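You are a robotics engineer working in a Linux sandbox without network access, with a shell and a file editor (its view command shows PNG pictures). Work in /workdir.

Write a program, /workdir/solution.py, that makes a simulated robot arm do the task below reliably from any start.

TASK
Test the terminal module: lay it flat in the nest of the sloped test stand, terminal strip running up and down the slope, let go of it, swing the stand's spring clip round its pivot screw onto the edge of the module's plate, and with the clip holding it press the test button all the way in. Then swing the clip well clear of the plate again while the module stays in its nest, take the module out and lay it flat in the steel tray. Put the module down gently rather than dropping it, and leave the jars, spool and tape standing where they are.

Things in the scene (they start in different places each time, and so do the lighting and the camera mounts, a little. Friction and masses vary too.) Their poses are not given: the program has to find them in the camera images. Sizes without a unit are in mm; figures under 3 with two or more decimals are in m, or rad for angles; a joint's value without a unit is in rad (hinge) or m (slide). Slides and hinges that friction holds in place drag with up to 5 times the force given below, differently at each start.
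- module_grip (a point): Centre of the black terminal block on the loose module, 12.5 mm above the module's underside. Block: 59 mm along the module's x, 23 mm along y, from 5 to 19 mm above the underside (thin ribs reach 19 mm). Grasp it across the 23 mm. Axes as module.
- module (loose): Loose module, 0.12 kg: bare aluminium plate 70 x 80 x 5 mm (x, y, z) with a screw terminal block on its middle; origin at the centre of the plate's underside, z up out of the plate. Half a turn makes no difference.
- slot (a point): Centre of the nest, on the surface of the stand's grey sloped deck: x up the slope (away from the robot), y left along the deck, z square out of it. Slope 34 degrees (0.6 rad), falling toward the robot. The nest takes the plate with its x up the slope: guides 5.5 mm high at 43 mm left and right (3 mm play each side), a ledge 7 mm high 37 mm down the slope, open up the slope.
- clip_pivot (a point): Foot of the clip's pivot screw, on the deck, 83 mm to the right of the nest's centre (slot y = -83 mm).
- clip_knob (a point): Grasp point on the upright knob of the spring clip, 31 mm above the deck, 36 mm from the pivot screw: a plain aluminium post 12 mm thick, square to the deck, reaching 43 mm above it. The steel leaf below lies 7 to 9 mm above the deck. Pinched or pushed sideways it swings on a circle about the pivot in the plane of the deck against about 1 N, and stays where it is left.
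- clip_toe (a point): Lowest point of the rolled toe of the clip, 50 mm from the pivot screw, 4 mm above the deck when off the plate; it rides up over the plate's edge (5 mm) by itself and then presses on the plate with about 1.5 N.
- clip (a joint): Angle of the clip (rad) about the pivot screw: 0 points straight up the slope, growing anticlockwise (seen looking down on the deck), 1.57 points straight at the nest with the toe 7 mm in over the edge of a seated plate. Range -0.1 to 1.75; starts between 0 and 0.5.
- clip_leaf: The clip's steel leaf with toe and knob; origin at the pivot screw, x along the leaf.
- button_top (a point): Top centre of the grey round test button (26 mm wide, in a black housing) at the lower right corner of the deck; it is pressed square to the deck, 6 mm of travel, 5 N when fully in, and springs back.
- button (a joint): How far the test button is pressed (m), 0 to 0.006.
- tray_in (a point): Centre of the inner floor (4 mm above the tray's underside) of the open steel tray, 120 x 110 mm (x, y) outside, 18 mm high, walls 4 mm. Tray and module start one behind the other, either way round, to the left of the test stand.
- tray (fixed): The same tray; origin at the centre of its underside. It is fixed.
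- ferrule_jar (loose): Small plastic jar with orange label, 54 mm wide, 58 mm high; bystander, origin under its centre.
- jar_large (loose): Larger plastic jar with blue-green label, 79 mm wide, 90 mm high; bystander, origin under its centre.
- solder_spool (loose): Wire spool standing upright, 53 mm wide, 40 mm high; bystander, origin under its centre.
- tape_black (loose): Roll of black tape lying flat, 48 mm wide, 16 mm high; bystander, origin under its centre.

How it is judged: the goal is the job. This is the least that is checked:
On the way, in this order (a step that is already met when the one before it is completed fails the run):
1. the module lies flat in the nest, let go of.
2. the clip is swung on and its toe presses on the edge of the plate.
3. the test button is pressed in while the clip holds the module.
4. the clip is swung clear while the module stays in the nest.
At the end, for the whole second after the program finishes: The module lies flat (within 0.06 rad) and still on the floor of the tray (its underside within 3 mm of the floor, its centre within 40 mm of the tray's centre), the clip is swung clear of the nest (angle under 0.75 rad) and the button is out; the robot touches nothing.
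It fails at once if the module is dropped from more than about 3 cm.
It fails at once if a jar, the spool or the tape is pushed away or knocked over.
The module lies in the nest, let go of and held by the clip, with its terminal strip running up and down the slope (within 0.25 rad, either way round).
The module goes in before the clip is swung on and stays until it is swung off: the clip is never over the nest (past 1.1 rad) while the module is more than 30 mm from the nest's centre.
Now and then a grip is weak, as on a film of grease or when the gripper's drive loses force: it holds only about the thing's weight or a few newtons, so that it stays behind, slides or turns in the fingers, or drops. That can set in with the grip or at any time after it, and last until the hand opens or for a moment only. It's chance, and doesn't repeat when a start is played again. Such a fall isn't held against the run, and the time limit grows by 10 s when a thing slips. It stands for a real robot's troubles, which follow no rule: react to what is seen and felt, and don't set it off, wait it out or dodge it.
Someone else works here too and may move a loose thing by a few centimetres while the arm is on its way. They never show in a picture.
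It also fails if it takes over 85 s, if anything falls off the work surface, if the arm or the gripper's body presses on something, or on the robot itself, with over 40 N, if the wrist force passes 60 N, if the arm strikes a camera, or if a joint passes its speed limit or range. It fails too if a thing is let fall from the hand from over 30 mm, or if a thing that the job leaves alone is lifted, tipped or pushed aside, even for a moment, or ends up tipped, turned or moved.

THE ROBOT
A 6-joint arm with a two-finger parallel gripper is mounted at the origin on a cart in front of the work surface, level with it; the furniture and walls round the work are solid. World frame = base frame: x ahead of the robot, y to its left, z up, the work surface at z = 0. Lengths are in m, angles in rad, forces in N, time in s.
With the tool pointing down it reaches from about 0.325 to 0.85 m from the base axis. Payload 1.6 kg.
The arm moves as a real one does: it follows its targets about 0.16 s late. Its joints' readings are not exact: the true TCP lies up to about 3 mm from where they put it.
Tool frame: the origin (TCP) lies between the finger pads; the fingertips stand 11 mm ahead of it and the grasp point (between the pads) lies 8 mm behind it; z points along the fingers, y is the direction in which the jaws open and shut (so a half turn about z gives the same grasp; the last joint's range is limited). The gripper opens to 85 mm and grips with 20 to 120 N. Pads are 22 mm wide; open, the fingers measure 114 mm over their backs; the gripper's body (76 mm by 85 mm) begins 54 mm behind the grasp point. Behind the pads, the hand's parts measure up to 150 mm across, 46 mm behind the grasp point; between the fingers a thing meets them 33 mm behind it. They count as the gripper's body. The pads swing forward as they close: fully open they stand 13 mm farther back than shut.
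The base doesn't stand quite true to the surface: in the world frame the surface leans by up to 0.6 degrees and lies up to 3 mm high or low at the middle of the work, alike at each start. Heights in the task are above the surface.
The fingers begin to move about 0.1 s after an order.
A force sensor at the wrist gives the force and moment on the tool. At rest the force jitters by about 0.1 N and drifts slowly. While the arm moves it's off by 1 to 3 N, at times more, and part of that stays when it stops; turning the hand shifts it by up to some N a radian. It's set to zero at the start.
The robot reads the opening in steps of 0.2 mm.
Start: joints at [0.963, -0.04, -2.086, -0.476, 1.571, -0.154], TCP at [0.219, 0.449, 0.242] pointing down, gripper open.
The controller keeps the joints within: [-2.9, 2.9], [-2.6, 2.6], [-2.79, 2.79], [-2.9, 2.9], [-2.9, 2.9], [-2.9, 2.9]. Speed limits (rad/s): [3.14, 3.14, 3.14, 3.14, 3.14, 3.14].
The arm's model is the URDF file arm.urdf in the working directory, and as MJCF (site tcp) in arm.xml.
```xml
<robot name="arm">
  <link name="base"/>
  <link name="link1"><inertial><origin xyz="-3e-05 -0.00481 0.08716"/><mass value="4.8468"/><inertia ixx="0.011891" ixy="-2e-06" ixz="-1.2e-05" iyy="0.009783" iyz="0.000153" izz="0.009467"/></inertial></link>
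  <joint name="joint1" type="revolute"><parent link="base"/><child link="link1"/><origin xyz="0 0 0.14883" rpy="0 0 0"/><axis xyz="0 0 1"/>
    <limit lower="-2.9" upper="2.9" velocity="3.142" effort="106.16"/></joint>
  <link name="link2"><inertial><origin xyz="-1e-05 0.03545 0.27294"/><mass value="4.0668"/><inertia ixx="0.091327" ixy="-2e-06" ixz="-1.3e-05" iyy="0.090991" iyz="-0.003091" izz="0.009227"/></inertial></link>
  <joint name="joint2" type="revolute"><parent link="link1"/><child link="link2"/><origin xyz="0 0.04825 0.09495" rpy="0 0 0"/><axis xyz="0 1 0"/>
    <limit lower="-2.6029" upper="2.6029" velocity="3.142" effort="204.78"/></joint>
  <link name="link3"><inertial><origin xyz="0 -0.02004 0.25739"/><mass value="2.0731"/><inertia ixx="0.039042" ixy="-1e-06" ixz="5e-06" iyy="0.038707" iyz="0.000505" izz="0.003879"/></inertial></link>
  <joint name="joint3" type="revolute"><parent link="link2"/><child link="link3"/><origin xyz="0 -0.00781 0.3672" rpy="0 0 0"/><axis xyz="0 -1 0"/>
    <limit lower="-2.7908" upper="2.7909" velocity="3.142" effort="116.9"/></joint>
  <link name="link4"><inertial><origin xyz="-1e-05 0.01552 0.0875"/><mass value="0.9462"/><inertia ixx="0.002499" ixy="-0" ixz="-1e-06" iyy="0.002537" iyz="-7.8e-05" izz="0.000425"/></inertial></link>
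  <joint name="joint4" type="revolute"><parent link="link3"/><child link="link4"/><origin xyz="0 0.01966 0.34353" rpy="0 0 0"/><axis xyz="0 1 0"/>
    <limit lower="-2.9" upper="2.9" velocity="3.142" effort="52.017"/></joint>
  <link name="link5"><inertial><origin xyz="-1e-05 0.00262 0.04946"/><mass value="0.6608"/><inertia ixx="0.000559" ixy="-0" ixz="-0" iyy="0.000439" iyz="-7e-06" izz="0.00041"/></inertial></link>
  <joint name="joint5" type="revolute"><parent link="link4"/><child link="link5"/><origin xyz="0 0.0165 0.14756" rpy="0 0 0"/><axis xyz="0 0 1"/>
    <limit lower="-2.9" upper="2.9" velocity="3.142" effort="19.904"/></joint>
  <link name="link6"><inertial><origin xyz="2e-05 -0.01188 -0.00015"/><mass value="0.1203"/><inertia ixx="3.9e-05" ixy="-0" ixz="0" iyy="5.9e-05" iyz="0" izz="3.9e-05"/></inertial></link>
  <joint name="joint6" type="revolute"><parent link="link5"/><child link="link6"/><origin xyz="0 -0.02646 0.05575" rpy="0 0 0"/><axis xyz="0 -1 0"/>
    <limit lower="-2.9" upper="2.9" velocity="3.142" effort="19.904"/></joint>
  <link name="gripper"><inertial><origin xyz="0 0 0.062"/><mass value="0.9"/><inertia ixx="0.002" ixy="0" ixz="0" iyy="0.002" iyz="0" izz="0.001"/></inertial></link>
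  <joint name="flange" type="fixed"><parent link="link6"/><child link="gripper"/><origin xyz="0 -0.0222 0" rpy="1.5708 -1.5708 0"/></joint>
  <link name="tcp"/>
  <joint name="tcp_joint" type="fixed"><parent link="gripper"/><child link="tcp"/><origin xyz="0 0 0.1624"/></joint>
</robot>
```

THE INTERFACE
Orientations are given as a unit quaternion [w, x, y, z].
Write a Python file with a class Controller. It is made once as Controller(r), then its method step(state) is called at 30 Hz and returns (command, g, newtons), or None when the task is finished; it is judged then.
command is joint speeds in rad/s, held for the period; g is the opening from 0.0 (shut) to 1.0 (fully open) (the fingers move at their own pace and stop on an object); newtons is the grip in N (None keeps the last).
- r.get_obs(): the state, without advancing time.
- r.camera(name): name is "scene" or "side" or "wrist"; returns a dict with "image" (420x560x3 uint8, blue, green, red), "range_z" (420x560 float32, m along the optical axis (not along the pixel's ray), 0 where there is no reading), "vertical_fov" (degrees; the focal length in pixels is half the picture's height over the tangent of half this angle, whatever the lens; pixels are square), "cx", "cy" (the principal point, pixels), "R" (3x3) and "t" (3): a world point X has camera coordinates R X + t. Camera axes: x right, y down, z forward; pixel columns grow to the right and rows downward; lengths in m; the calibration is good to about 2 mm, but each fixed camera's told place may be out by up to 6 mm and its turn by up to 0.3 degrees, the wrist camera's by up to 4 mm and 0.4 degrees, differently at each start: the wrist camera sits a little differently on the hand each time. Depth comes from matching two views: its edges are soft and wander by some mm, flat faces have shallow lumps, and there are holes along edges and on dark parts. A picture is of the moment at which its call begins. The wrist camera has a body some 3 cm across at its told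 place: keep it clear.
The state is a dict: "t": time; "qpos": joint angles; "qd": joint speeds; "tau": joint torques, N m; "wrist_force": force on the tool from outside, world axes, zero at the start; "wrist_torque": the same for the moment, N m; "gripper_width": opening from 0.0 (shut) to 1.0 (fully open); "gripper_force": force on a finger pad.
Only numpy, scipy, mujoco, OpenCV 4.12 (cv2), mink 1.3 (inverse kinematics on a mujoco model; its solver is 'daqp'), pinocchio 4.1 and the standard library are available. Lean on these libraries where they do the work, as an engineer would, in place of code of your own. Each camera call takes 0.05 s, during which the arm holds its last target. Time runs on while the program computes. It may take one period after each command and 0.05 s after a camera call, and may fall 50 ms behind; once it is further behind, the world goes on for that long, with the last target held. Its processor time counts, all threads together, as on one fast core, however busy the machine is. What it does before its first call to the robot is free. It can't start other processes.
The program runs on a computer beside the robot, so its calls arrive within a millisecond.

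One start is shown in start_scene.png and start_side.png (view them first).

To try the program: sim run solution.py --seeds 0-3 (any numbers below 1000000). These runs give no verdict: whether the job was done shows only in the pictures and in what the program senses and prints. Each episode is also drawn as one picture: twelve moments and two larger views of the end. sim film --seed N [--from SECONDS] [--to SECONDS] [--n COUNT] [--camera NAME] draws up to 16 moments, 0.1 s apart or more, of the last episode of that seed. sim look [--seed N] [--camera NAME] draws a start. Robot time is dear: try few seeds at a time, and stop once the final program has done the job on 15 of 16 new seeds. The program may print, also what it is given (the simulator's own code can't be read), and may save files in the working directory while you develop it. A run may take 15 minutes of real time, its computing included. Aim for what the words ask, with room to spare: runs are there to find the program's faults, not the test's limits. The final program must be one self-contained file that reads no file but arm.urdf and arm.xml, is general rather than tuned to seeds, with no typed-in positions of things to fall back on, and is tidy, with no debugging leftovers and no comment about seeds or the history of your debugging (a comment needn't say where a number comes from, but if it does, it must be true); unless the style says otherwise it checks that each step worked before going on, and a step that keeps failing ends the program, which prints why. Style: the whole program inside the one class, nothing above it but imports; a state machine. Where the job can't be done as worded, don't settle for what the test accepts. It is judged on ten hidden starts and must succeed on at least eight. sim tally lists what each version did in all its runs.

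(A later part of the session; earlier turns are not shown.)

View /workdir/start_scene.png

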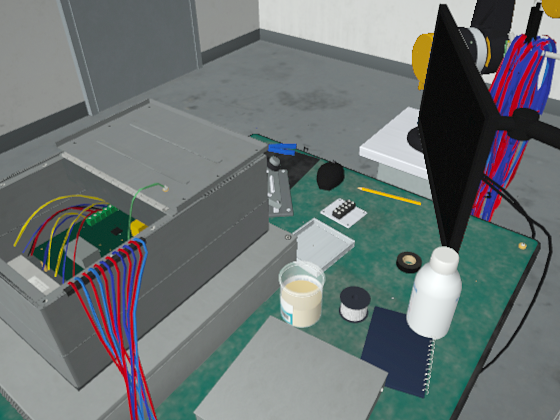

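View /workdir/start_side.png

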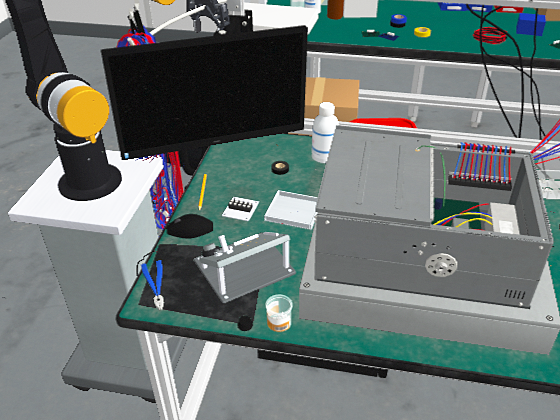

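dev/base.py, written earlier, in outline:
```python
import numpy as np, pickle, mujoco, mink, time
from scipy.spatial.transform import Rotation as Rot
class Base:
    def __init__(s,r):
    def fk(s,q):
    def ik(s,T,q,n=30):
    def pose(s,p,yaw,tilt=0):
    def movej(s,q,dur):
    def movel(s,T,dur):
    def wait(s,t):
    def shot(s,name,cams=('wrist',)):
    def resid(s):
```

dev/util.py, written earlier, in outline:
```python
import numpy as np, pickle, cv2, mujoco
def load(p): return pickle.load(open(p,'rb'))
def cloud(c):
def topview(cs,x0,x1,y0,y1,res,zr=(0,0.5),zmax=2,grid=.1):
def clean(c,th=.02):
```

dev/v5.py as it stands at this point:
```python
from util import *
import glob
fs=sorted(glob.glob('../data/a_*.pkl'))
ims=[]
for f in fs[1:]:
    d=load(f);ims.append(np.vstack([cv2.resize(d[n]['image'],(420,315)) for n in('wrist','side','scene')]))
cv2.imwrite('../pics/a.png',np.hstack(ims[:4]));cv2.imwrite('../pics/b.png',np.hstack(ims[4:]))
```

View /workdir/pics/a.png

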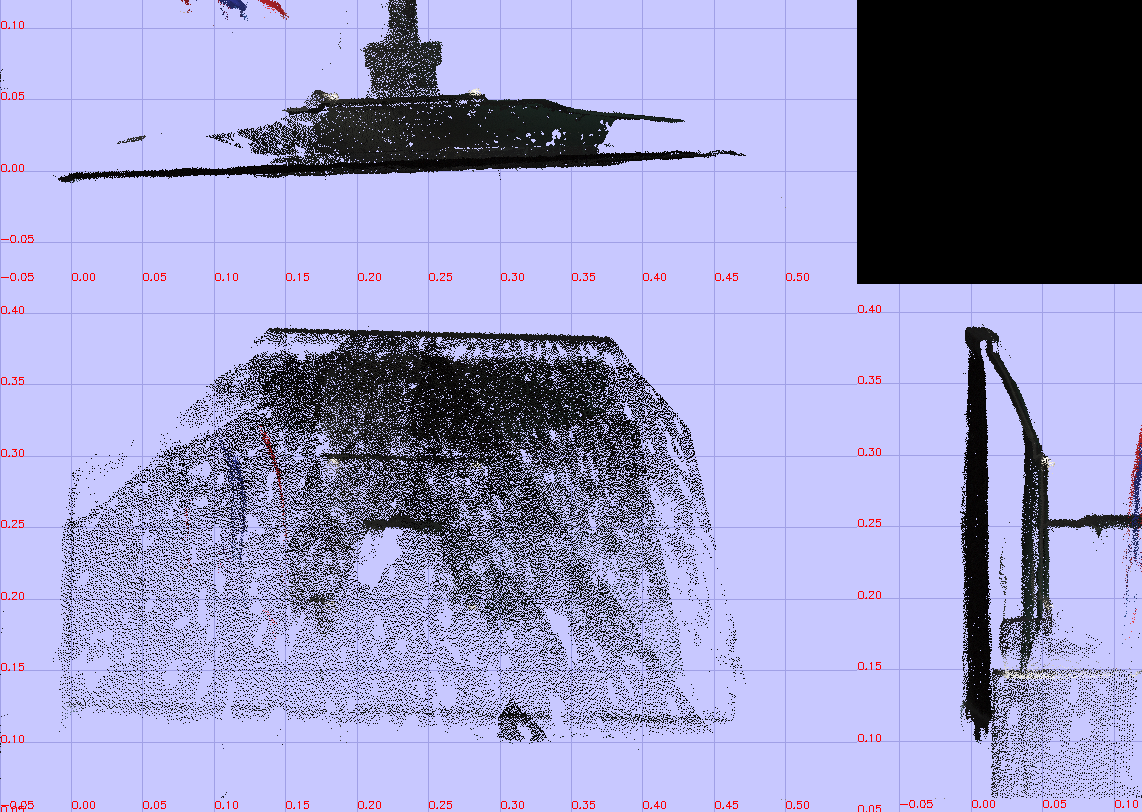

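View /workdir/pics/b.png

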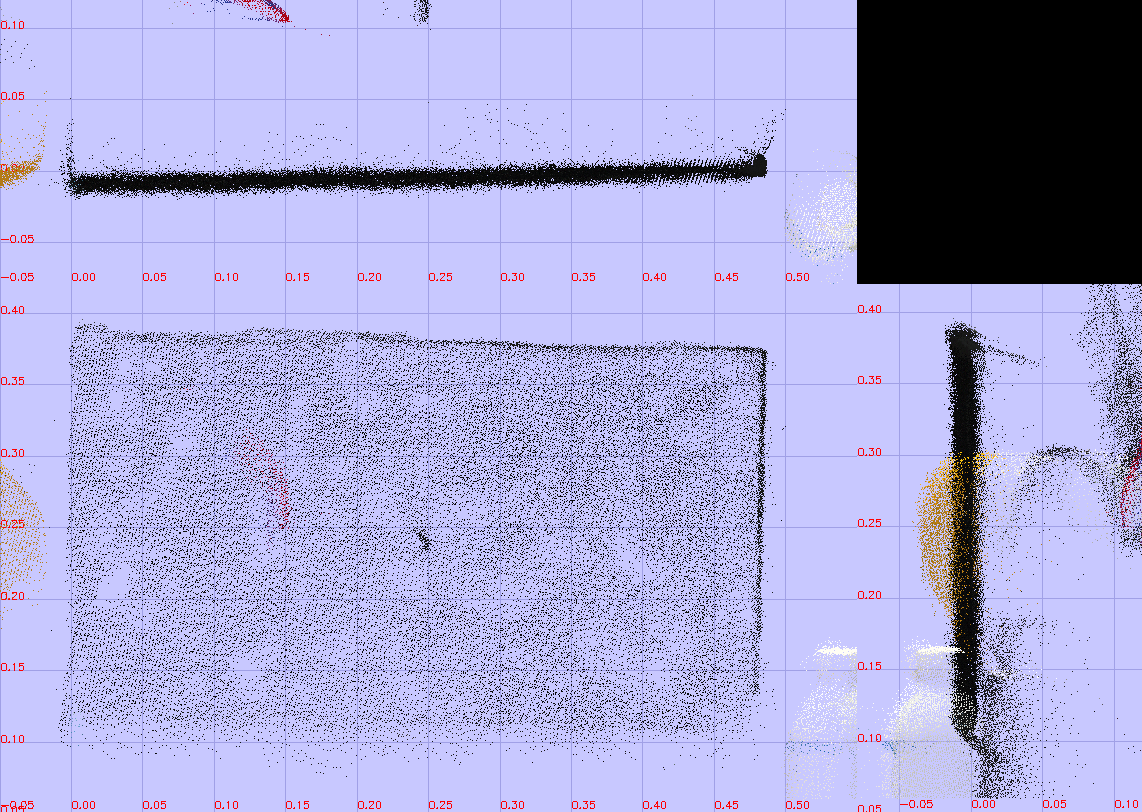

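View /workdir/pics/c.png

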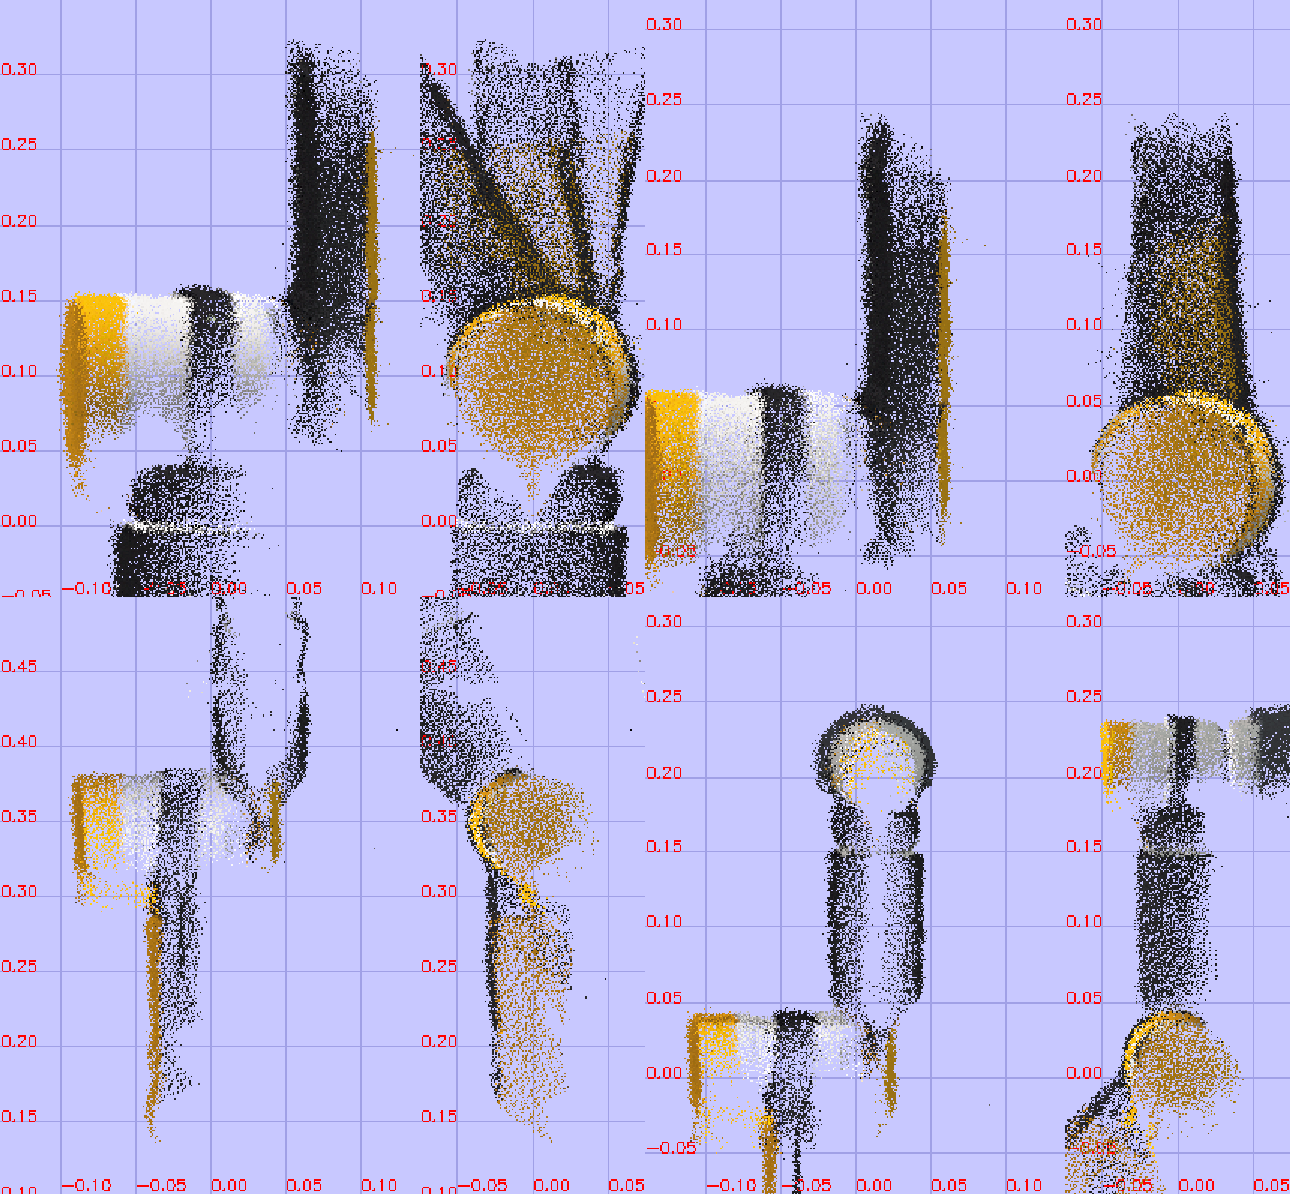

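```bash
cd /workdir/dev; cat > col.py <<'E'
import numpy as np, mujoco, os, sys
from scipy.spatial.transform import Rotation as Rot
os.chdir('/workdir'); sys.path.insert(0,'dev')
from base import Base
np.set_printoptions(precision=3,suppress=True,linewidth=200)
G=mujoco.mjtGeom
sp=mujoco.MjSpec.from_file('arm.xml')
def cyl(b,n,r,a,c): sp.body(b).add_geom(name=n,type=G.mjGEOM_CYLINDER,size=[r,0,0],fromto=[*a,*c])
def box(b,n,lo,hi): lo,hi=np.array(lo),np.array(hi);sp.body(b).add_geom(name=n,type=G.mjGEOM_BOX,size=(hi-lo)/2,pos=(hi+lo)/2)
cyl('world','base',.062,(0,0,0),(0,0,.19))
cyl('link1','sh',.06,(0,-.092,.095),(0,.05,.095))
cyl('link2','l2r',.058,(0,.005,0),(0,.063,0))
box('link2','l2',(-.04,.008,0),(.04,.063,.367))
box('link3','l3',(-.03,-.038,0),(.03,.002,.343))
cyl('link3','l3e',.042,(0,-.088,.3435),(0,.02,.3435))
cyl('link4','l4r',.042,(0,0,0),(0,.035,0))
cyl('link4','l4',.034,(0,.0165,.0),(0,.0165,.17))
cyl('link5','l5',.038,(0,.06,.056),(0,-.04,.056))
cyl('gripper','gb',.045,(0,0,0),(0,0,.10))
box('gripper','fing',(-.018,-.075,.085),(.018,.075,.13))
box('gripper','cam',(.055,-.018,.013),(.092,.021,.05))
a=np.array([.126,-.01]);u=np.array([.873,.488]);n=np.array([-u[1],u[0]])
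A=a-.008*u-.008*n;Bq=a+.485*u+.011*n;e=(Bq-A)/np.linalg.norm(Bq-A);ne=np.array([-e[1],e[0]]);th=.03
print('monitor',A,Bq)
yaw=np.arctan2(e[1],e[0])
sp.worldbody.add_geom(name='mon',type=G.mjGEOM_BOX,size=[np.linalg.norm(Bq-A)/2,th/2,.142],pos=[*((A+Bq)/2+ne*th/2),.25],quat=[np.cos(yaw/2),0,0,np.sin(yaw/2)])
box('world','chas',(.64,-.35,0),(1.05,-.05,.282))
box('world','plinth',(.62,-.36,0),(1.05,-.01,.09))
box('world','table',(.27,-.45,-.03),(1.05,.34,0))
M=sp.compile();D=mujoco.MjData(M)
ARM=['sh','l2r','l2','l3','l3e','l4r','l4','l5','gb','fing','cam']
def dist(q,ob='mon',arm=ARM):
    D.qpos[:]=q;mujoco.mj_kinematics(M,D)
    return {g:round(1e3*mujoco.mj_geomDistance(M,D,M.geom(g).id,M.geom(ob).id,.3,None)) for g in arm}
def summ(q):
    d=dist(q);out={k:v for k,v in d.items() if v<45}
    for ob,arm in(('base',['l3e','l4r','l4','l3']),('sh',['l3e','l4r','l4','l3']),('l2',['l4r','l4','l5']),('l2r',['l4r','l4','l5']),('chas',ARM),('plinth',ARM)):
        out.update({ob+'-'+k:v for k,v in dist(q,ob,arm).items() if v<35})
    return out
b=Base(None);q0=np.array([-.2,.3,-1.9,-.6,1.571,0])
if __name__=='__main__':
    print('contact1',summ(b.ik(b.pose([.469,0,.177],0),q0)))
    yaw=-.72;S=Rot.from_euler('ZY',[yaw,-.6]).as_matrix();c=np.array([.46,-.22,.06])
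    p1=c+S@[0,-.02,.17];p0=np.array([.45,-.15,.22])
    for f in(.6,.7,.8,.9,1):print('contact2',f,summ(b.ik(b.pose(p0+(p1-p0)*f,-.5-.22*f,.1+.2*f),q0)))
    for x in(.40,.43,.46,.54,.58):
      for y in(-.03,0,.03):
        for t in(0,-.2,-.35,-.5,-.65):
            q=b.ik(b.pose([x,y,.012],0,t),q0);print(x,y,t,q[:3],summ(q))
    for o in([0,0,.012],[0,0,.06],[.036,-.083,.03],[0,-.047,.03],[-.05,-.08,.02],[-.05,-.08,.06]):
        for t in(.6,.4,.25,0):
            q=b.ik(b.pose(c+S@o,yaw,t),q0);print(o,t,q,summ(q))
E
python col.py
```

```text
monitor [ 0.123 -0.021] [0.544 0.236]
contact1 {'l3': 18, 'l3e': 14, 'l4r': -12, 'l4': 4}
contact2 0.6 {'sh': 31, 'l2r': 31, 'l3': 5, 'l3e': 19, 'l4r': 3, 'l4': 32}
contact2 0.7 {'sh': 30, 'l2r': 30, 'l3': 5, 'l3e': 12, 'l4r': -3, 'l4': 26}
contact2 0.8 {'sh': 30, 'l2r': 30, 'l3': 7, 'l3e': 5, 'l4r': -10, 'l4': 19}
contact2 0.9 {'sh': 30, 'l2r': 29, 'l3': 8, 'l3e': -2, 'l4r': -16, 'l4': 13}
contact2 1 {'sh': 30, 'l2r': 28, 'l3': 10, 'l3e': -8, 'l4r': -23, 'l4': 7}
0.4 -0.03 0 [-0.267  0.499 -2.6  ] {'sh': 42, 'l2': -1, 'l3': 0, 'l3e': -15, 'l4r': -39, 'l4': -19}
0.4 -0.03 -0.2 [-0.242  0.373 -2.464] {'sh': 43, 'l2': 19, 'l3': 4, 'l3e': 14, 'l4r': -10, 'l4': 8}
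0.4 -0.03 -0.35 [-0.226  0.354 -2.341] {'sh': 44, 'l2': 23, 'l3': 18, 'l3e': 38, 'l4r': 13, 'l4': 30}
0.4 -0.03 -0.5 [-0.213  0.379 -2.208] {'sh': 44, 'l2': 21, 'l3': 36, 'l4r': 39, 'chas-fing': 0}
0.4 -0.03 -0.65 [-0.202  0.435 -2.066] {'sh': 44, 'l2': 15}
0.4 0 0 [-0.193  0.498 -2.603] {'sh': 44, 'l2': 8, 'l3': -10, 'l3e': -27, 'l4r': -53, 'l4': -36}
0.4 0 -0.2 [-0.174  0.369 -2.467] {'l2': 27, 'l3': -6, 'l3e': 1, 'l4r': -25, 'l4': -9}
0.4 0 -0.35 [-0.163  0.35  -2.343] {'l2': 31, 'l3': 8, 'l3e': 24, 'l4r': -2, 'l4': 13}
0.4 0 -0.5 [-0.153  0.376 -2.209] {'l2': 28, 'l3': 0, 'l4r': 23, 'l4': 36}
0.4 0 -0.65 [-0.146  0.432 -2.067] {'l2': 22, 'l3': 44}
0.4 0.03 0 [-0.117  0.499 -2.6  ] {'l2': 17, 'l3': -21, 'l3e': -38, 'l4r': -44, 'l4': -51, 'fing': 33}
0.4 0.03 -0.2 [-0.106  0.369 -2.463] {'l2': 35, 'l3': -16, 'l3e': -11, 'l4r': -39, 'l4': -26, 'fing': 39}
0.4 0.03 -0.35 [-0.099  0.35  -2.339] {'l2': 38, 'l3': -2, 'l3e': 11, 'l4r': -17, 'l4': -5}
0.4 0.03 -0.5 [-0.093  0.376 -2.205] {'l2': 35, 'l3': 15, 'l3e': 35, 'l4r': 7, 'l4': 18}
0.4 0.03 -0.65 [-0.089  0.433 -2.062] {'l2': 29, 'l3': 0, 'l4r': 31, 'l4': 41}
0.43 -0.03 0 [-0.248  0.511 -2.51 ] {'sh': 43, 'l2': -1, 'l3': 10, 'l3e': 4, 'l4r': -20, 'l4': -1, 'cam': 0}
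0.43 -0.03 -0.2 [-0.226  0.413 -2.372] {'sh': 43, 'l2': 15, 'l3': 17, 'l3e': 32, 'l4r': 8, 'l4': 25}
0.43 -0.03 -0.35 [-0.212  0.403 -2.248] {'sh': 44, 'l2': 18, 'l3': 31, 'l4r': 31, 'plinth-cam': 0}
0.43 -0.03 -0.5 [-0.201  0.433 -2.111] {'sh': 44, 'l2': 16}
0.43 -0.03 -0.65 [-0.191  0.491 -1.966] {'sh': 44, 'l2': 9, 'fing': 0, 'chas-l5': 19, 'plinth-cam': 26}
0.43 0 0 [-0.179  0.51  -2.513] {'l2': 8, 'l3': -1, 'l3e': -9, 'l4r': -35, 'l4': -18, 'cam': 0}
0.43 0 -0.2 [-0.163  0.41  -2.375] {'l2': 23, 'l3': 6, 'l3e': 19, 'l4r': -8, 'l4': 8}
0.43 0 -0.35 [-0.153  0.4   -2.25 ] {'l2': 26, 'l3': 20, 'l3e': 42, 'l4r': 15, 'l4': 30}
0.43 0 -0.5 [-0.145  0.43  -2.112] {'l2': 23, 'l3': 38, 'l4r': 40}
0.43 0 -0.65 [-0.138  0.488 -1.967] {'l2': 16, 'chas-l5': 34, 'plinth-cam': 26}
0.43 0.03 0 [-0.109  0.511 -2.51 ] {'l2': 17, 'l3': -11, 'l3e': -20, 'l4r': -48, 'l4': -35}
0.43 0.03 -0.2 [-0.099  0.41  -2.372] {'l2': 31, 'l3': -4, 'l3e': 6, 'l4r': -22, 'l4': -9}
0.43 0.03 -0.35 [-0.093  0.4   -2.246] {'l2': 32, 'l3': 10, 'l3e': 28, 'l4r': 0, 'l4': 12}
0.43 0.03 -0.5 [-0.088  0.431 -2.109] {'l2': 29, 'l3': 27, 'l4r': 23, 'l4': 34}
0.43 0.03 -0.65 [-0.084  0.49  -1.963] {'l2': 23, 'l3': 44, 'plinth-cam': 32}
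0.46 -0.03 0 [-0.232  0.531 -2.419] {'sh': 43, 'l2': -2, 'l3': 20, 'l3e': 22, 'l4r': -2, 'l4': 16}
0.46 -0.03 -0.2 [-0.213  0.455 -2.279] {'sh': 44, 'l2': 11, 'l3': 29, 'l4r': 25, 'l4': 43}
0.46 -0.03 -0.35 [-0.2    0.453 -2.152] {'sh': 44, 'l2': 13, 'l3': 43, 'plinth-cam': 32}
0.46 -0.03 -0.5 [-0.19   0.487 -2.012] {'sh': 44, 'l2': 10, 'chas-l5': 20, 'chas-cam': 28, 'plinth-cam': 11}
0.46 -0.03 -0.65 [-0.182  0.547 -1.862] {'l2': 2, 'chas-l5': -9, 'chas-fing': 0, 'chas-cam': 16, 'plinth-cam': -4}
0.46 0 0 [-0.167  0.531 -2.422] {'l2': 6, 'l3': 9, 'l3e': 9, 'l4r': -17, 'l4': -1}
0.46 0 -0.2 [-0.153  0.452 -2.282] {'l2': 19, 'l3': 18, 'l3e': 36, 'l4r': 10, 'l4': 25}
0.46 0 -0.35 [-0.144  0.45  -2.154] {'l2': 20, 'l3': 32, 'l4r': 32, 'plinth-cam': 32}
0.46 0 -0.5 [-0.137  0.484 -2.014] {'l2': 17, 'plinth-cam': 11}
0.46 0 -0.65 [-0.131  0.545 -1.863] {'l2': 9, 'chas-l5': 15, 'chas-cam': 33, 'plinth-cam': -4}
0.46 0.03 0 [-0.102  0.531 -2.419] {'l2': 15, 'l3': -2, 'l3e': -3, 'l4r': -31, 'l4': -18}
0.46 0.03 -0.2 [-0.093  0.452 -2.278] {'l2': 26, 'l3': 0, 'l3e': 23, 'l4r': -5, 'l4': 7}
0.46 0.03 -0.35 [-0.088  0.451 -2.151] {'l2': 0, 'l3': 22, 'l4r': 17, 'l4': 28}
0.46 0.03 -0.5 [-0.083  0.485 -2.01 ] {'l2': 23, 'l3': 38, 'l4r': 40, 'plinth-cam': 22}
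0.46 0.03 -0.65 [-0.08   0.547 -1.859] {'l2': 16, 'plinth-cam': 19}
0.54 -0.03 0 [-0.198  0.611 -2.169] {'sh': 44, 'l2': -9, 'chas-cam': 8, 'plinth-cam': 34}
0.54 -0.03 -0.2 [-0.183  0.575 -2.02 ] {'l2': -2, 'chas-l5': 13, 'chas-gb': 26, 'chas-cam': -1, 'plinth-gb': 18, 'plinth-cam': 14}
0.54 -0.03 -0.35 [-0.174  0.59  -1.884] {'l2': -3, 'chas-l5': -17, 'chas-gb': 6, 'chas-cam': -1, 'plinth-gb': 3, 'plinth-cam': -4}
0.54 -0.03 -0.5 [-0.166  0.636 -1.731] {'l2': -9, 'chas-l4': 18, 'chas-l5': -18, 'chas-gb': -12, 'chas-cam': -1, 'plinth-gb': -12, 'plinth-fing': 27, 'plinth-cam': -23}
0.54 -0.03 -0.65 [-0.16   0.707 -1.563] {'l2': -19, 'chas-l4': -9, 'chas-l5': -18, 'chas-gb': -25, 'chas-cam': -1, 'plinth-gb': -29, 'plinth-fing': 19, 'plinth-cam': -41}
0.54 0 0 [-0.142  0.61  -2.172] {'l2': -2, 'l3': 35, 'l4r': 29, 'l4': 44, 'chas-cam': 30, 'plinth-cam': 34}
0.54 0 -0.2 [-0.132  0.573 -2.022] {'l2': 5, 'chas-l5': 30, 'chas-cam': 29, 'plinth-gb': 19, 'plinth-cam': 14}
0.54 0 -0.35 [-0.125  0.588 -1.886] {'l2': 4, 'chas-l5': 12, 'chas-gb': 23, 'chas-cam': 29, 'plinth-gb': 4, 'plinth-cam': -4}
0.54 0 -0.5 [-0.12   0.634 -1.733] {'l2': -2, 'chas-l4': 33, 'chas-l5': 12, 'chas-gb': 11, 'chas-cam': 29, 'plinth-gb': -11, 'plinth-fing': 27, 'plinth-cam': -11}
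0.54 0 -0.65 [-0.115  0.705 -1.564] {'l2': -12, 'chas-l4': 19, 'chas-l5': 12, 'chas-gb': 5, 'chas-cam': 29, 'plinth-gb': -26, 'plinth-fing': 19, 'plinth-cam': -11}
0.54 0.03 0 [-0.087  0.611 -2.169] {'l2': 6, 'l3': 23, 'l3e': 41, 'l4r': 14, 'l4': 26}
0.54 0.03 -0.2 [-0.08   0.573 -2.02 ] {'l2': 12, 'l3': 36, 'l4r': 39, 'plinth-gb': 30, 'plinth-cam': 24}
0.54 0.03 -0.35 [-0.076  0.589 -1.883] {'l2': 11, 'plinth-gb': 18, 'plinth-cam': 19}
0.54 0.03 -0.5 [-0.073  0.635 -1.729] {'l2': 5, 'plinth-gb': 7, 'plinth-fing': 27, 'plinth-cam': 19}
0.54 0.03 -0.65 [-0.07   0.706 -1.56 ] {'l2': -5, 'l3': 0, 'plinth-gb': -2, 'plinth-fing': 19, 'plinth-cam': 19}
0.58 -0.03 0 [-0.184  0.661 -2.039] {'l2': -15, 'chas-l5': 25, 'chas-gb': 18, 'chas-cam': -1, 'plinth-gb': -5, 'plinth-fing': 0, 'plinth-cam': 34}
0.58 -0.03 -0.2 [-0.172  0.64  -1.883] {'l2': -10, 'chas-l5': -17, 'chas-gb': -10, 'chas-fing': 27, 'chas-cam': -1, 'plinth-gb': -21, 'plinth-fing': 7, 'plinth-cam': 14}
0.58 -0.03 -0.35 [-0.164  0.663 -1.74 ] {'l2': -13, 'chas-l4': 13, 'chas-l5': -18, 'chas-gb': -24, 'chas-fing': 17, 'chas-cam': -1, 'plinth-gb': -34, 'plinth-fing': -3, 'plinth-cam': -4}
0.58 -0.03 -0.5 [-0.157  0.716 -1.578] {'l2': -20, 'chas-l4': -9, 'chas-l5': -18, 'chas-gb': -25, 'chas-fing': 0, 'chas-cam': -1, 'plinth-gb': -45, 'plinth-fing': -13, 'plinth-cam': -23}
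0.58 -0.03 -0.65 [-0.151  0.794 -1.396] {'l2': -32, 'chas-l4': -10, 'chas-l5': -18, 'chas-gb': -25, 'chas-fing': -1, 'chas-cam': -1, 'plinth-gb': -56, 'plinth-fing': -21, 'plinth-cam': -41}
0.58 0 0 [-0.132  0.66  -2.041] {'l2': -8, 'chas-gb': 33, 'chas-cam': 29, 'plinth-gb': -4, 'plinth-fing': 22, 'plinth-cam': 34}
0.58 0 -0.2 [-0.123  0.638 -1.885] {'l2': -3, 'chas-l5': 12, 'chas-gb': 12, 'chas-fing': 27, 'chas-cam': 29, 'plinth-gb': -19, 'plinth-fing': 7, 'plinth-cam': 14}
0.58 0 -0.35 [-0.118  0.661 -1.742] {'l2': -6, 'chas-l4': 28, 'chas-l5': 12, 'chas-gb': 5, 'chas-fing': 17, 'chas-cam': 29, 'plinth-gb': -30, 'plinth-fing': -3, 'plinth-cam': -4}
0.58 0 -0.5 [-0.113  0.714 -1.579] {'l2': -13, 'chas-l4': 19, 'chas-l5': 12, 'chas-gb': 5, 'chas-fing': 7, 'chas-cam': 29, 'plinth-gb': -35, 'plinth-fing': -13, 'plinth-cam': -11}
0.58 0 -0.65 [-0.108  0.792 -1.397] {'l2': -26, 'l3': 0, 'chas-l4': 19, 'chas-l5': 12, 'chas-gb': 5, 'chas-fing': -1, 'chas-cam': 29, 'plinth-gb': -35, 'plinth-fing': -21, 'plinth-cam': -11}
0.58 0.03 0 [-0.081  0.661 -2.039] {'l2': 0, 'l3': 35, 'l4r': 36, 'plinth-gb': 12, 'plinth-fing': 22}
0.58 0.03 -0.2 [-0.075  0.639 -1.882] {'l2': 4, 'chas-fing': 27, 'plinth-gb': 1, 'plinth-fing': 7, 'plinth-cam': 24}
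0.58 0.03 -0.35 [-0.072  0.662 -1.739] {'l2': 1, 'l3': 0, 'chas-fing': 17, 'plinth-gb': -4, 'plinth-fing': -3, 'plinth-cam': 19}
0.58 0.03 -0.5 [-0.069  0.715 -1.576] {'l2': -7, 'chas-fing': 9, 'plinth-gb': -5, 'plinth-fing': -13, 'plinth-cam': 19}
0.58 0.03 -0.65 [-0.066  0.794 -1.393] {'l2': -19, 'chas-fing': 5, 'plinth-gb': -5, 'plinth-fing': -21, 'plinth-cam': 0}
[0, 0, 0.012] 0.6 [-0.556  0.926 -2.449 -2.398  1.479  0.135] {'sh': 31, 'l2r': 31, 'l2': -64, 'l4r': 29}
[0, 0, 0.012] 0.4 [-0.571  0.68  -2.463 -1.968  1.513  0.138] {'sh': 30, 'l2r': 30, 'l2': -62}
[0, 0, 0.012] 0.25 [-0.581  0.524 -2.424 -1.625  1.536  0.135] {'sh': 30, 'l2r': 29, 'l2': -38}
[0, 0, 0.012] 0 [-0.595  0.376 -2.283 -1.089  1.571  0.125] {'sh': 30, 'l2r': 28, 'l2': -14}
[0, 0, 0.06] 0.6 [-0.544  0.772 -2.569 -2.363  1.472  0.146] {'sh': 31, 'l2r': 31, 'l2': -66, 'l3': 40, 'l3e': 20, 'l4r': 4, 'l4': 27}
[0, 0, 0.06] 0.4 [-0.56   0.49  -2.56  -1.875  1.509  0.147] {'sh': 30, 'l2r': 30, 'l2': -31, 'l3': 41, 'l3e': 36, 'l4r': 21}
[0, 0, 0.06] 0.25 [-0.572  0.329 -2.502 -1.507  1.534  0.144] {'sh': 30, 'l2r': 30, 'l2': -5, 'l3': 34, 'l4r': 40}
[0, 0, 0.06] 0 [-0.588  0.201 -2.338 -0.968  1.571  0.132] {'sh': 30, 'l2r': 29, 'l2': 15}
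[0.036, -0.083, 0.03] 0.6 [-0.777  0.779 -2.494 -2.301  1.603 -0.047] {'sh': 31, 'l2r': 15, 'l2': -40}
[0.036, -0.083, 0.03] 0.4 [-0.772  0.528 -2.48  -1.837  1.591 -0.048] {'sh': 31, 'l2r': 16, 'l2': -41}
[0.036, -0.083, 0.03] 0.25 [-0.768  0.387 -2.42  -1.486  1.583 -0.047] {'sh': 31, 'l2r': 16, 'l2': -28, 'chas-fing': 0}
[0.036, -0.083, 0.03] 0 [-0.763  0.275 -2.253 -0.958  1.571 -0.043] {'sh': 31, 'l2r': 16, 'l2': -9}
[0, -0.047, 0.03] 0.6 [-0.68   0.893 -2.531 -2.452  1.548  0.033] {'sh': 29, 'l2r': 22, 'l2': -50, 'l3e': 37, 'l4r': 26}
[0, -0.047, 0.03] 0.4 [-0.684  0.616 -2.539 -1.984  1.557  0.034] {'sh': 29, 'l2r': 22, 'l2': -50, 'l4r': 43}
[0, -0.047, 0.03] 0.25 [-0.686  0.444 -2.493 -1.616  1.562  0.033] {'sh': 29, 'l2r': 22, 'l2': -31}
[0, -0.047, 0.03] 0 [-0.69   0.291 -2.34  -1.06   1.571  0.03 ] {'sh': 30, 'l2r': 22, 'l2': -6}
[-0.05, -0.08, 0.02] 0.6 [-0.779  1.143 -2.573 -2.745  1.604 -0.049] {'sh': 32, 'l2r': 15, 'l2': -40, 'l3': 35, 'l3e': 11, 'l4r': -3, 'l4': 22}
[-0.05, -0.08, 0.02] 0.4 [-0.773  0.836 -2.623 -2.287  1.591 -0.049] {'sh': 31, 'l2r': 16, 'l2': -40, 'l3e': 23, 'l4r': 14, 'l4': 44}
[-0.05, -0.08, 0.02] 0.25 [-0.769  0.608 -2.603 -1.89   1.583 -0.047] {'sh': 31, 'l2r': 16, 'l2': -41, 'l3e': 42, 'l4r': 33}
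[-0.05, -0.08, 0.02] 0 [-0.763  0.361 -2.478 -1.268  1.571 -0.043] {'sh': 31, 'l2r': 16, 'l2': -23}
[-0.05, -0.08, 0.06] 0.6 [-0.783  1.061 -2.688 -2.778  1.607 -0.052] {'sh': 32, 'l2r': 15, 'l2': -39, 'l3': 30, 'l3e': 12, 'l4r': -23, 'l4': 1, 'base-l3e': 20, 'l2-l5': 29}
[-0.05, -0.08, 0.06] 0.4 [-0.776  0.685 -2.721 -2.235  1.593 -0.052] {'sh': 31, 'l2r': 15, 'l2': -40, 'l3': 31, 'l3e': 11, 'l4r': -8, 'l4': 22, 'chas-cam': 0}
[-0.05, -0.08, 0.06] 0.25 [-0.772  0.422 -2.683 -1.783  1.584 -0.05 ] {'sh': 31, 'l2r': 16, 'l2': -33, 'l3': 37, 'l3e': 21, 'l4r': 12}
[-0.05, -0.08, 0.06] 0 [-0.765  0.183 -2.531 -1.143  1.571 -0.045] {'sh': 31, 'l2r': 16, 'l2': 6, 'l3': 37}
```

```bash
cd /workdir/dev; cat > v7.py <<'E'
from util import *
from scipy.spatial.transform import Rotation as Rot
np.set_printoptions(precision=4,suppress=True,linewidth=200)
def ortho(c,T,x0,x1,y0,y1,res,h=0):
    f=210/np.tan(np.radians(c['vertical_fov'])/2)
    X,Y=np.meshgrid(np.arange(x1,x0,-res),np.arange(y1,y0,-res),indexing='ij')
    P=np.stack([X,Y,X*0+h],-1)@T[:3,:3].T+T[:3,3];Q=P@np.array(c['R']).T+c['t']
    return cv2.remap(c['image'],(Q[...,0]/Q[...,2]*f+c['cx']).astype('f4'),(Q[...,1]/Q[...,2]*f+c['cy']).astype('f4'),cv2.INTER_CUBIC)
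if __name__=='__main__':
  out=[]
  for fn in('a_09_s0','a_07_high'):
    c=load(f'../data/{fn}.pkl')['wrist'];P,ok=cloud(c);im=c['image'].astype(int)
    gold=((im[...,2]-im[...,0])>50)&(im[...,2]>im[...,1]+15)&ok&(P[...,2]>.025)&(P[...,1]<-.1)&(P[...,2]<.13)
    n,lab,st,cen=cv2.connectedComponentsWithStats(gold.astype('u1'))
    pins=np.array([P[lab==i].mean(0) for i in range(1,n)]);print(pins,st[1:,4])
    ctr=pins.mean(0);k=ok&(np.linalg.norm(P-ctr,axis=-1)<.07);Q=P[k]
    for it in range(8):
        m=Q.mean(0) if it else ctr;nn=np.linalg.svd((Q if it else pins)-m,full_matrices=False)[2][2];nn*=np.sign(nn[2]);Q=P[k][abs((P[k]-m)@nn)<(.003 if it<4 else .0015)]
    print('normal',nn,'slope',np.arccos(nn[2]),'yaw',np.arctan2(-nn[1],-nn[0]),'rms',((Q-m)@nn).std(),'pin h',(pins-m)@nn)
    y=np.cross([0,0,1],-nn);y/=np.linalg.norm(y);T=np.eye(4);T[:3,:3]=np.c_[np.cross(y,nn),y,nn];T[:3,3]=ctr-nn*((ctr-m)@nn);print(T[:3,3],(pins-T[:3,3])@T[:3,:3])
    o=ortho(c,T,-.08,.09,-.13,.08,.00025)
    L=(P[ok]-T[:3,3])@T[:3,:3];h=np.zeros_like(o);col=cv2.applyColorMap(np.clip((L[:,2]+.005)/.05*255,0,255).astype('u1')[:,None],cv2.COLORMAP_TURBO)[:,0]
    for i in np.argsort(L[:,2]):
        if L[i,2]>-.01: cv2.circle(h,(int((.08-L[i,1])/.00025),int((.09-L[i,0])/.00025)),2,col[i].tolist(),-1)
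    for I in(o,h):
      for x in range(-80,90,20):cv2.putText(I,'_%d'%x,(0,(90-x)*4),0,.4,(0,0,255))
      for x in range(-120,80,20):cv2.putText(I,'|%d'%x,((80-x)*4,12),0,.4,(0,0,255))
    out.append(np.hstack([o,h]))
  cv2.imwrite('../pics/a.png',np.vstack(out))
E
python v7.py
```

View /workdir/pics/a.png

```text
[[ 0.5204 -0.1778  0.0787]
 [ 0.5099 -0.1948  0.0787]
 [ 0.4994 -0.2118  0.0788]
 [ 0.4921 -0.1601  0.0564]
 [ 0.4818 -0.1773  0.0566]
 [ 0.4711 -0.1943  0.0566]] [34 35 34 26 25 25]
normal [-0.4713  0.2899  0.833 ] slope 0.5862848116219623 yaw -0.5514492193472025 rms 0.0006151948824531799 pin h [0.0001 0.0001 0.0003 0.     0.     0.0002]
[ 0.4958 -0.1861  0.0675] [[ 0.02    0.02    0.0001]
 [ 0.02   -0.0001  0.0001]
 [ 0.02   -0.0201  0.0003]
 [-0.0201  0.0201  0.    ]
 [-0.0198  0.0001  0.    ]
 [-0.02   -0.02    0.0002]]
[[ 0.5194 -0.1789  0.0792]
 [ 0.509  -0.1959  0.0793]
 [ 0.4987 -0.2127  0.0797]
 [ 0.4914 -0.1614  0.0577]
 [ 0.4811 -0.1782  0.058 ]
 [ 0.47   -0.1958  0.0563]] [26 24 21 19 17 20]
normal [-0.4718  0.2899  0.8327] slope 0.5868983457222864 yaw -0.5510358446183126 rms 0.0006533384838883253 pin h [ 0.0002  0.0003  0.0005  0.0006  0.0008 -0.0005]
[ 0.4951 -0.1872  0.0681] [[ 0.0198  0.0199  0.0002]
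 [ 0.0199 -0.0001  0.0003]
 [ 0.0201 -0.0198  0.0005]
 [-0.0196  0.0201  0.0006]
 [-0.0195  0.0003  0.0008]
 [-0.0206 -0.0204 -0.0005]]
```

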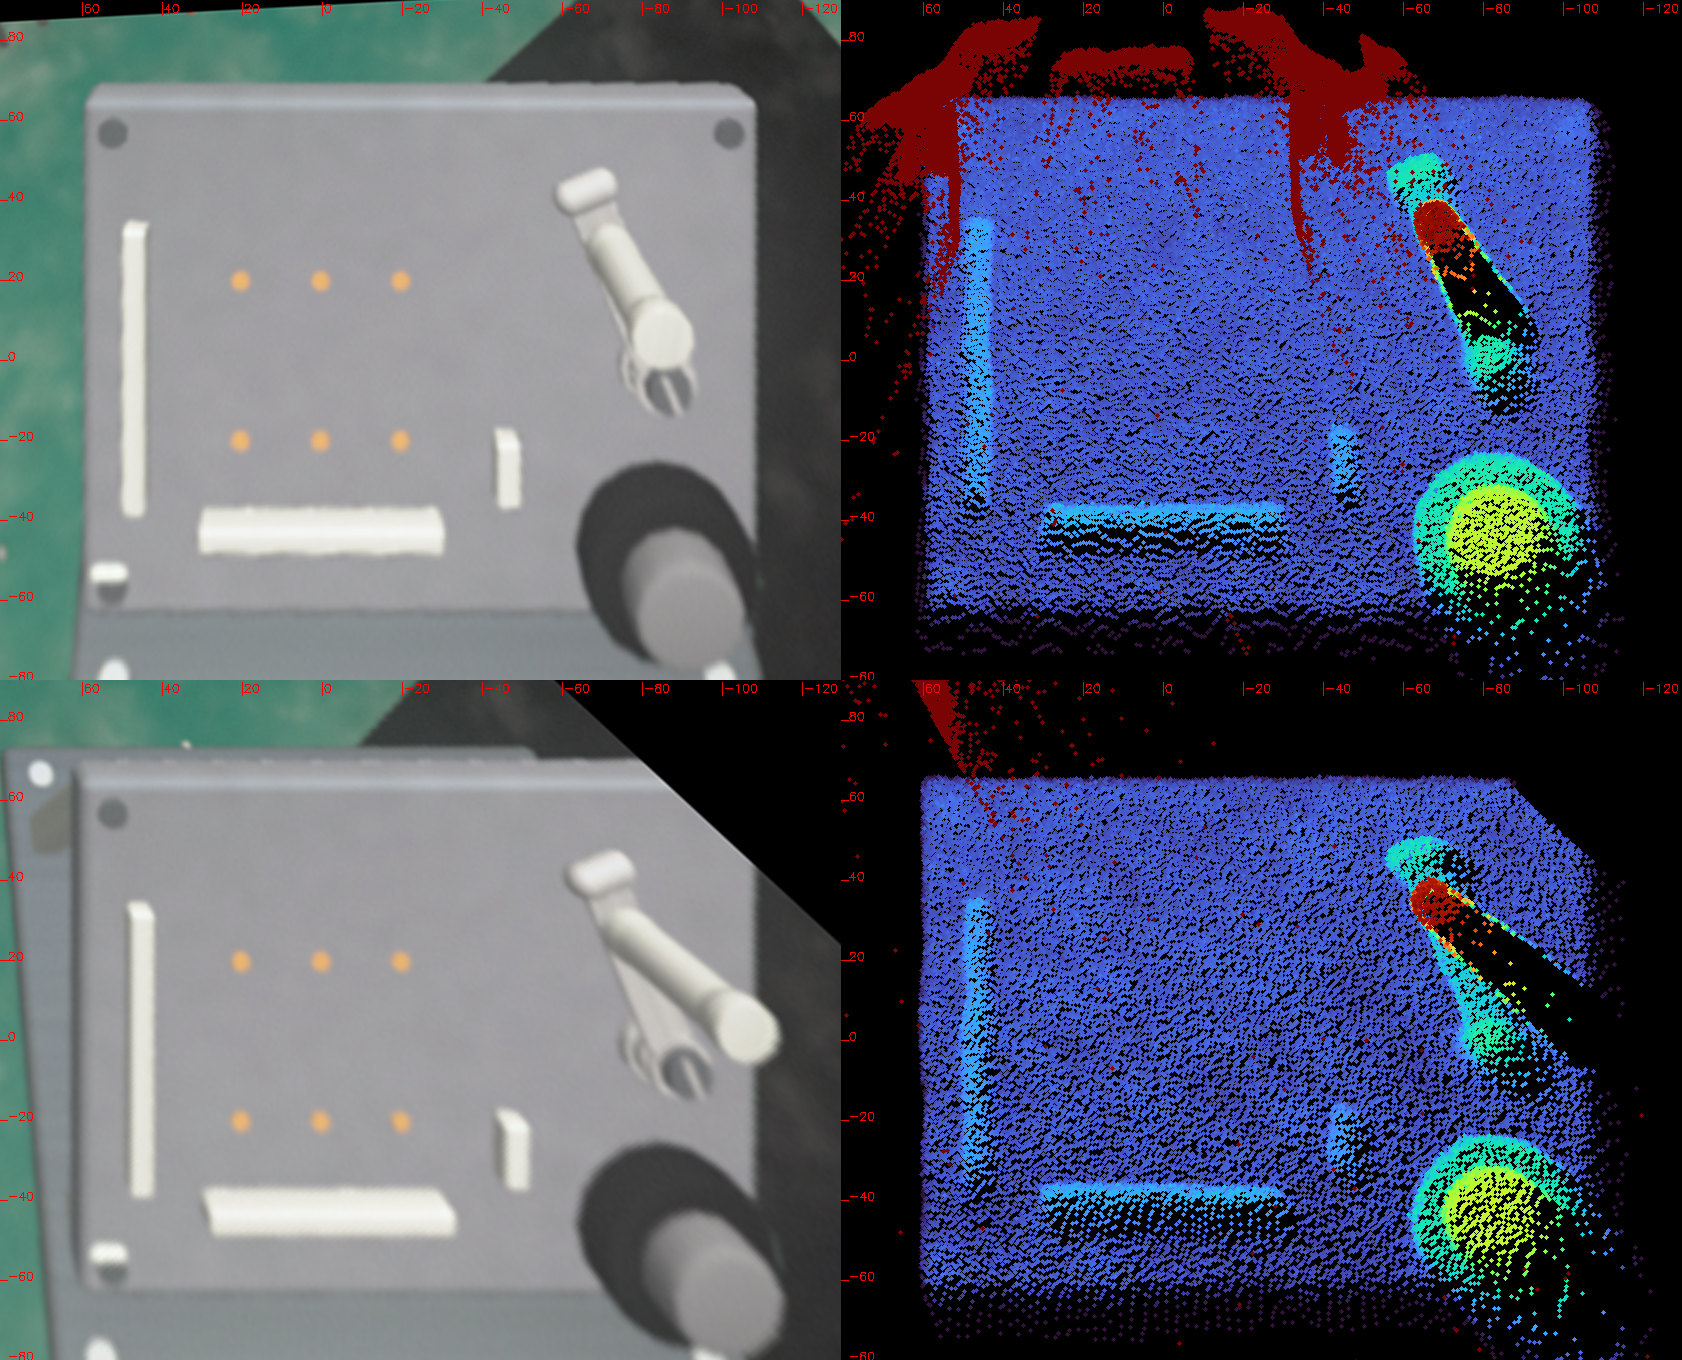

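```bash
cd /workdir/dev; cat > e1.txt <<'E'
class Controller(Base):
    TAG='b'
    def slow(s,T,dur):
        base=[]
        for i,q in enumerate(s.movel(T,dur)):
            r=s.log[-1]['res'];base.append(r)
            if i%8==0:print('%.1f'%s.st['t'],s.st['qpos'][:3].round(3),r.round(1))
            if i>25 and abs(r[:2]-base[-12][:2]).max()>1.5:
                print('CONTACT',s.st['qpos'].round(4),r.round(1),base[-12].round(1));s.hit=True
                yield from s.movej(s.log[-40]['qpos'],.3)
                return
            yield q
    def run(s):
        s.hit=False
        ALL=('side','wrist','scene')
        T=s.fk(s.q);T[:3,3]=[.165,.41,.27]
        yield from s.movel(T,1.)
        T[:3,3]=[.14,.34,.46]
        yield from s.movel(T,1.2)
        q=s.q.copy();q[0]-=1.4;q[5]=0
        yield from s.movej(q,1.8)
        yield from s.movej(s.ik(s.pose([.46,-.12,.40],-.2),s.q),1.)
        yaw=-.55;s.g=0
        S=Rot.from_euler('ZY',[yaw,-.6]).as_matrix();c=np.array([.496,-.186,.0675])
        yield from s.movel(s.pose(c+[0,0,.10],yaw,0),1.5)
        yield from s.wait(.3)
        s.shot('h',ALL)
        yield from s.slow(s.pose(c+[0,0,.04],yaw,0),3)
        if not s.hit:yield from s.slow(s.pose(c+S@[0,0,.033],yaw,.3),6)
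        if not s.hit:
            yield from s.wait(.3)
            s.shot('t3',ALL)
            yield from s.slow(s.pose(c+S@[0,0,.033],yaw,.6),7)
        yield from s.wait(.3)
        s.shot('end',ALL)
E
cat base.py e1.txt > e1.py; cd ..; sim run dev/e1.py --seeds 1; ls data
```

```text
seed 1: ran (13.57 s, 0.07 s of it while the program computed)
  peaks (forces smoothed over 0.04 s; joint_speed as a share of its limit): {'wrist_N': 1.09, 'joint_speed': 0.46}
  printed:
    6.8 [-0.505  0.172 -2.118] [-1.7  4.8 -2.8 -0.9  0.2  0.4]
    7.2 [-0.504  0.172 -2.118] [-1.7  4.9 -3.  -0.9 -0.2  0.4]
    7.5 [-0.505  0.175 -2.119] [-1.8  5.  -2.9 -0.9 -0.3  0.3]
    7.8 [-0.505  0.182 -2.123] [-1.8  5.  -2.9 -0.9 -0.3  0.3]
    8.0 [-0.505  0.195 -2.13 ] [-1.7  5.  -2.8 -0.9 -0.3  0.3]
    8.3 [-0.505  0.213 -2.14 ] [-1.7  5.  -2.8 -0.9 -0.3  0.3]
    8.6 [-0.505  0.236 -2.15 ] [-1.7  5.  -2.7 -0.9 -0.3  0.3]
    8.8 [-0.505  0.26  -2.159] [-1.7  4.9 -2.7 -0.9 -0.3  0.3]
    9.1 [-0.505  0.282 -2.167] [-1.6  4.9 -2.6 -0.9 -0.4  0.4]
    9.3 [-0.505  0.299 -2.173] [-1.6  4.9 -2.6 -0.9 -0.4  0.3]
    9.6 [-0.505  0.31  -2.176] [-1.5  4.9 -2.6 -0.9 -0.4  0.4]
    9.9 [-0.505  0.315 -2.177] [-1.5  4.9 -2.6 -0.9 -0.4  0.3]
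    9.9 [-0.505  0.315 -2.177] [-1.5  5.  -2.6 -0.9 -0.4  0.3]
    10.2 [-0.505  0.316 -2.177] [-1.4  5.  -2.7 -0.9 -0.4  0.3]
    10.5 [-0.505  0.316 -2.178] [-1.3  5.  -2.6 -0.9 -0.3  0.4]
    10.8 [-0.505  0.316 -2.181] [-1.1  5.  -2.7 -0.9 -0.4  0.3]
    11.0 [-0.505  0.317 -2.186] [-0.6  5.  -2.7 -0.9 -0.3  0.3]
    11.3 [-0.505  0.318 -2.195] [ 0.2  5.  -2.6 -0.9 -0.3  0.3]
    CONTACT [-0.5051  0.319  -2.2014 -0.9783  1.5681  0.0467] [ 1.1  5.  -2.6 -1.  -0.3  0.3] [-0.4  5.  -2.7 -0.9 -0.3  0.3]
    saved 1 12.05 True
seed 1 drawn, picture: /workdir/pics/film_7_1.png
1 run
a_01_start.pkl
a_02_up.pkl
a_03_sw.pkl
a_04_sw.pkl
a_05_sw.pkl
a_06_sw.pkl
a_07_high.pkl
a_08_table.pkl
a_09_s0.pkl
b_01_h.pkl
b_02_end.pkl
ex0.pkl
ex1.pkl
start0.pkl
start1.pkl
start2.pkl
```

```bash
cd /workdir/dev; sed -i 's/if i>25 and abs(r\[:2\]-base\[-12\]\[:2\]).max()>1.5:/if i>12 and (abs(r[0])>3 or abs(r[1])>6.8):/; s/c+\[0,0,.04\],yaw,0),3)/c+[0,0,.04],yaw,0),1.5)/' e1.txt; cat base.py e1.txt > e1.py; cd ..; sim run dev/e1.py --seeds 1
```

```text
seed 1: ran (18.15 s)
  peaks (forces smoothed over 0.04 s; joint_speed as a share of its limit): {'wrist_N': 1.09, 'joint_speed': 0.46}
  printed:
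    6.8 [-0.505  0.172 -2.118] [-1.7  4.8 -2.8 -0.9  0.2  0.4]
    7.2 [-0.504  0.173 -2.118] [-1.8  5.2 -3.  -0.9 -0.1  0.4]
    7.5 [-0.505  0.188 -2.127] [-1.8  5.4 -3.  -0.9 -0.3  0.3]
    7.8 [-0.505  0.224 -2.144] [-1.8  5.2 -2.8 -0.9 -0.3  0.3]
    8.0 [-0.505  0.27  -2.163] [-1.7  4.8 -2.6 -1.  -0.3  0.3]
    8.3 [-0.505  0.304 -2.174] [-1.7  4.5 -2.4 -1.  -0.3  0.3]
    8.4 [-0.505  0.313 -2.177] [-1.7  4.6 -2.5 -1.  -0.3  0.3]
    8.7 [-0.505  0.315 -2.177] [-1.6  5.  -2.6 -0.9 -0.3  0.3]
    9.0 [-0.505  0.316 -2.178] [-1.5  5.  -2.6 -0.9 -0.4  0.4]
    9.2 [-0.505  0.316 -2.181] [-1.2  5.  -2.6 -0.9 -0.4  0.3]
    9.5 [-0.505  0.317 -2.186] [-0.7  5.  -2.7 -0.9 -0.3  0.3]
    9.8 [-0.505  0.318 -2.195] [ 0.2  5.  -2.6 -0.9 -0.3  0.3]
    10.1 [-0.505  0.32  -2.206] [ 1.6  5.  -2.6 -0.9 -0.4  0.4]
    10.3 [-0.504  0.323 -2.221] [ 1.6  5.  -2.6 -0.9 -0.3  0.3]
    10.6 [-0.504  0.327 -2.238] [ 1.6  5.  -2.6 -0.9 -0.3  0.4]
    10.8 [-0.503  0.333 -2.258] [ 1.6  5.  -2.6 -0.9 -0.3  0.3]
    11.1 [-0.502  0.342 -2.279] [ 1.6  5.  -2.5 -0.9 -0.3  0.3]
    11.4 [-0.502  0.352 -2.3  ] [ 1.6  5.  -2.5 -1.  -0.3  0.3]
    11.7 [-0.501  0.364 -2.321] [ 1.6  5.  -2.4 -0.9 -0.3  0.3]
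    11.9 [-0.5    0.379 -2.341] [ 1.6  4.9 -2.4 -0.9 -0.3  0.3]
    12.2 [-0.5    0.394 -2.359] [ 1.6  5.  -2.4 -0.9 -0.3  0.3]
    12.4 [-0.499  0.41  -2.376] [ 1.6  4.9 -2.3 -0.9 -0.3  0.4]
    12.7 [-0.498  0.426 -2.389] [ 1.6  4.9 -2.3 -0.9 -0.3  0.3]
    13.0 [-0.498  0.441 -2.401] [ 1.6  4.9 -2.3 -0.9 -0.4  0.3]
    13.2 [-0.497  0.453 -2.41 ] [ 1.6  4.9 -2.3 -0.9 -0.3  0.3]
    13.5 [-0.497  0.463 -2.416] [ 1.6  4.9 -2.2 -0.9 -0.4  0.3]
    13.8 [-0.497  0.47  -2.42 ] [ 1.6  4.9 -2.2 -0.9 -0.3  0.4]
    14.1 [-0.497  0.474 -2.423] [ 1.6  4.9 -2.2 -0.9 -0.3  0.3]
    14.3 [-0.497  0.476 -2.424] [ 1.6  4.9 -2.2 -0.9 -0.3  0.3]
    14.8 [-0.497  0.476 -2.424] [ 1.6  4.9 -2.2 -0.9 -0.3  0.3]
    15.2 [-0.497  0.476 -2.424] [ 1.6  5.1 -2.3 -1.  -0.3  0.3]
    15.4 [-0.497  0.477 -2.424] [ 1.6  4.9 -2.2 -0.9 -0.4  0.3]
    15.7 [-0.497  0.478 -2.425] [ 1.8  5.  -2.2 -0.9 -0.4  0.3]
    16.0 [-0.496  0.481 -2.426] [ 1.3  5.7 -2.2 -0.9 -0.4  0.4]
    CONTACT [-0.4961  0.4832 -2.4272 -1.6524  1.5527  0.0522] [ 0.8  6.8 -2.2 -0.9 -0.3  0.3] [ 1.8  5.1 -2.2 -0.9 -0.3  0.3]
    saved 2 16.7 True
seed 1 drawn, picture: /workdir/pics/film_8_1.png
1 run
```

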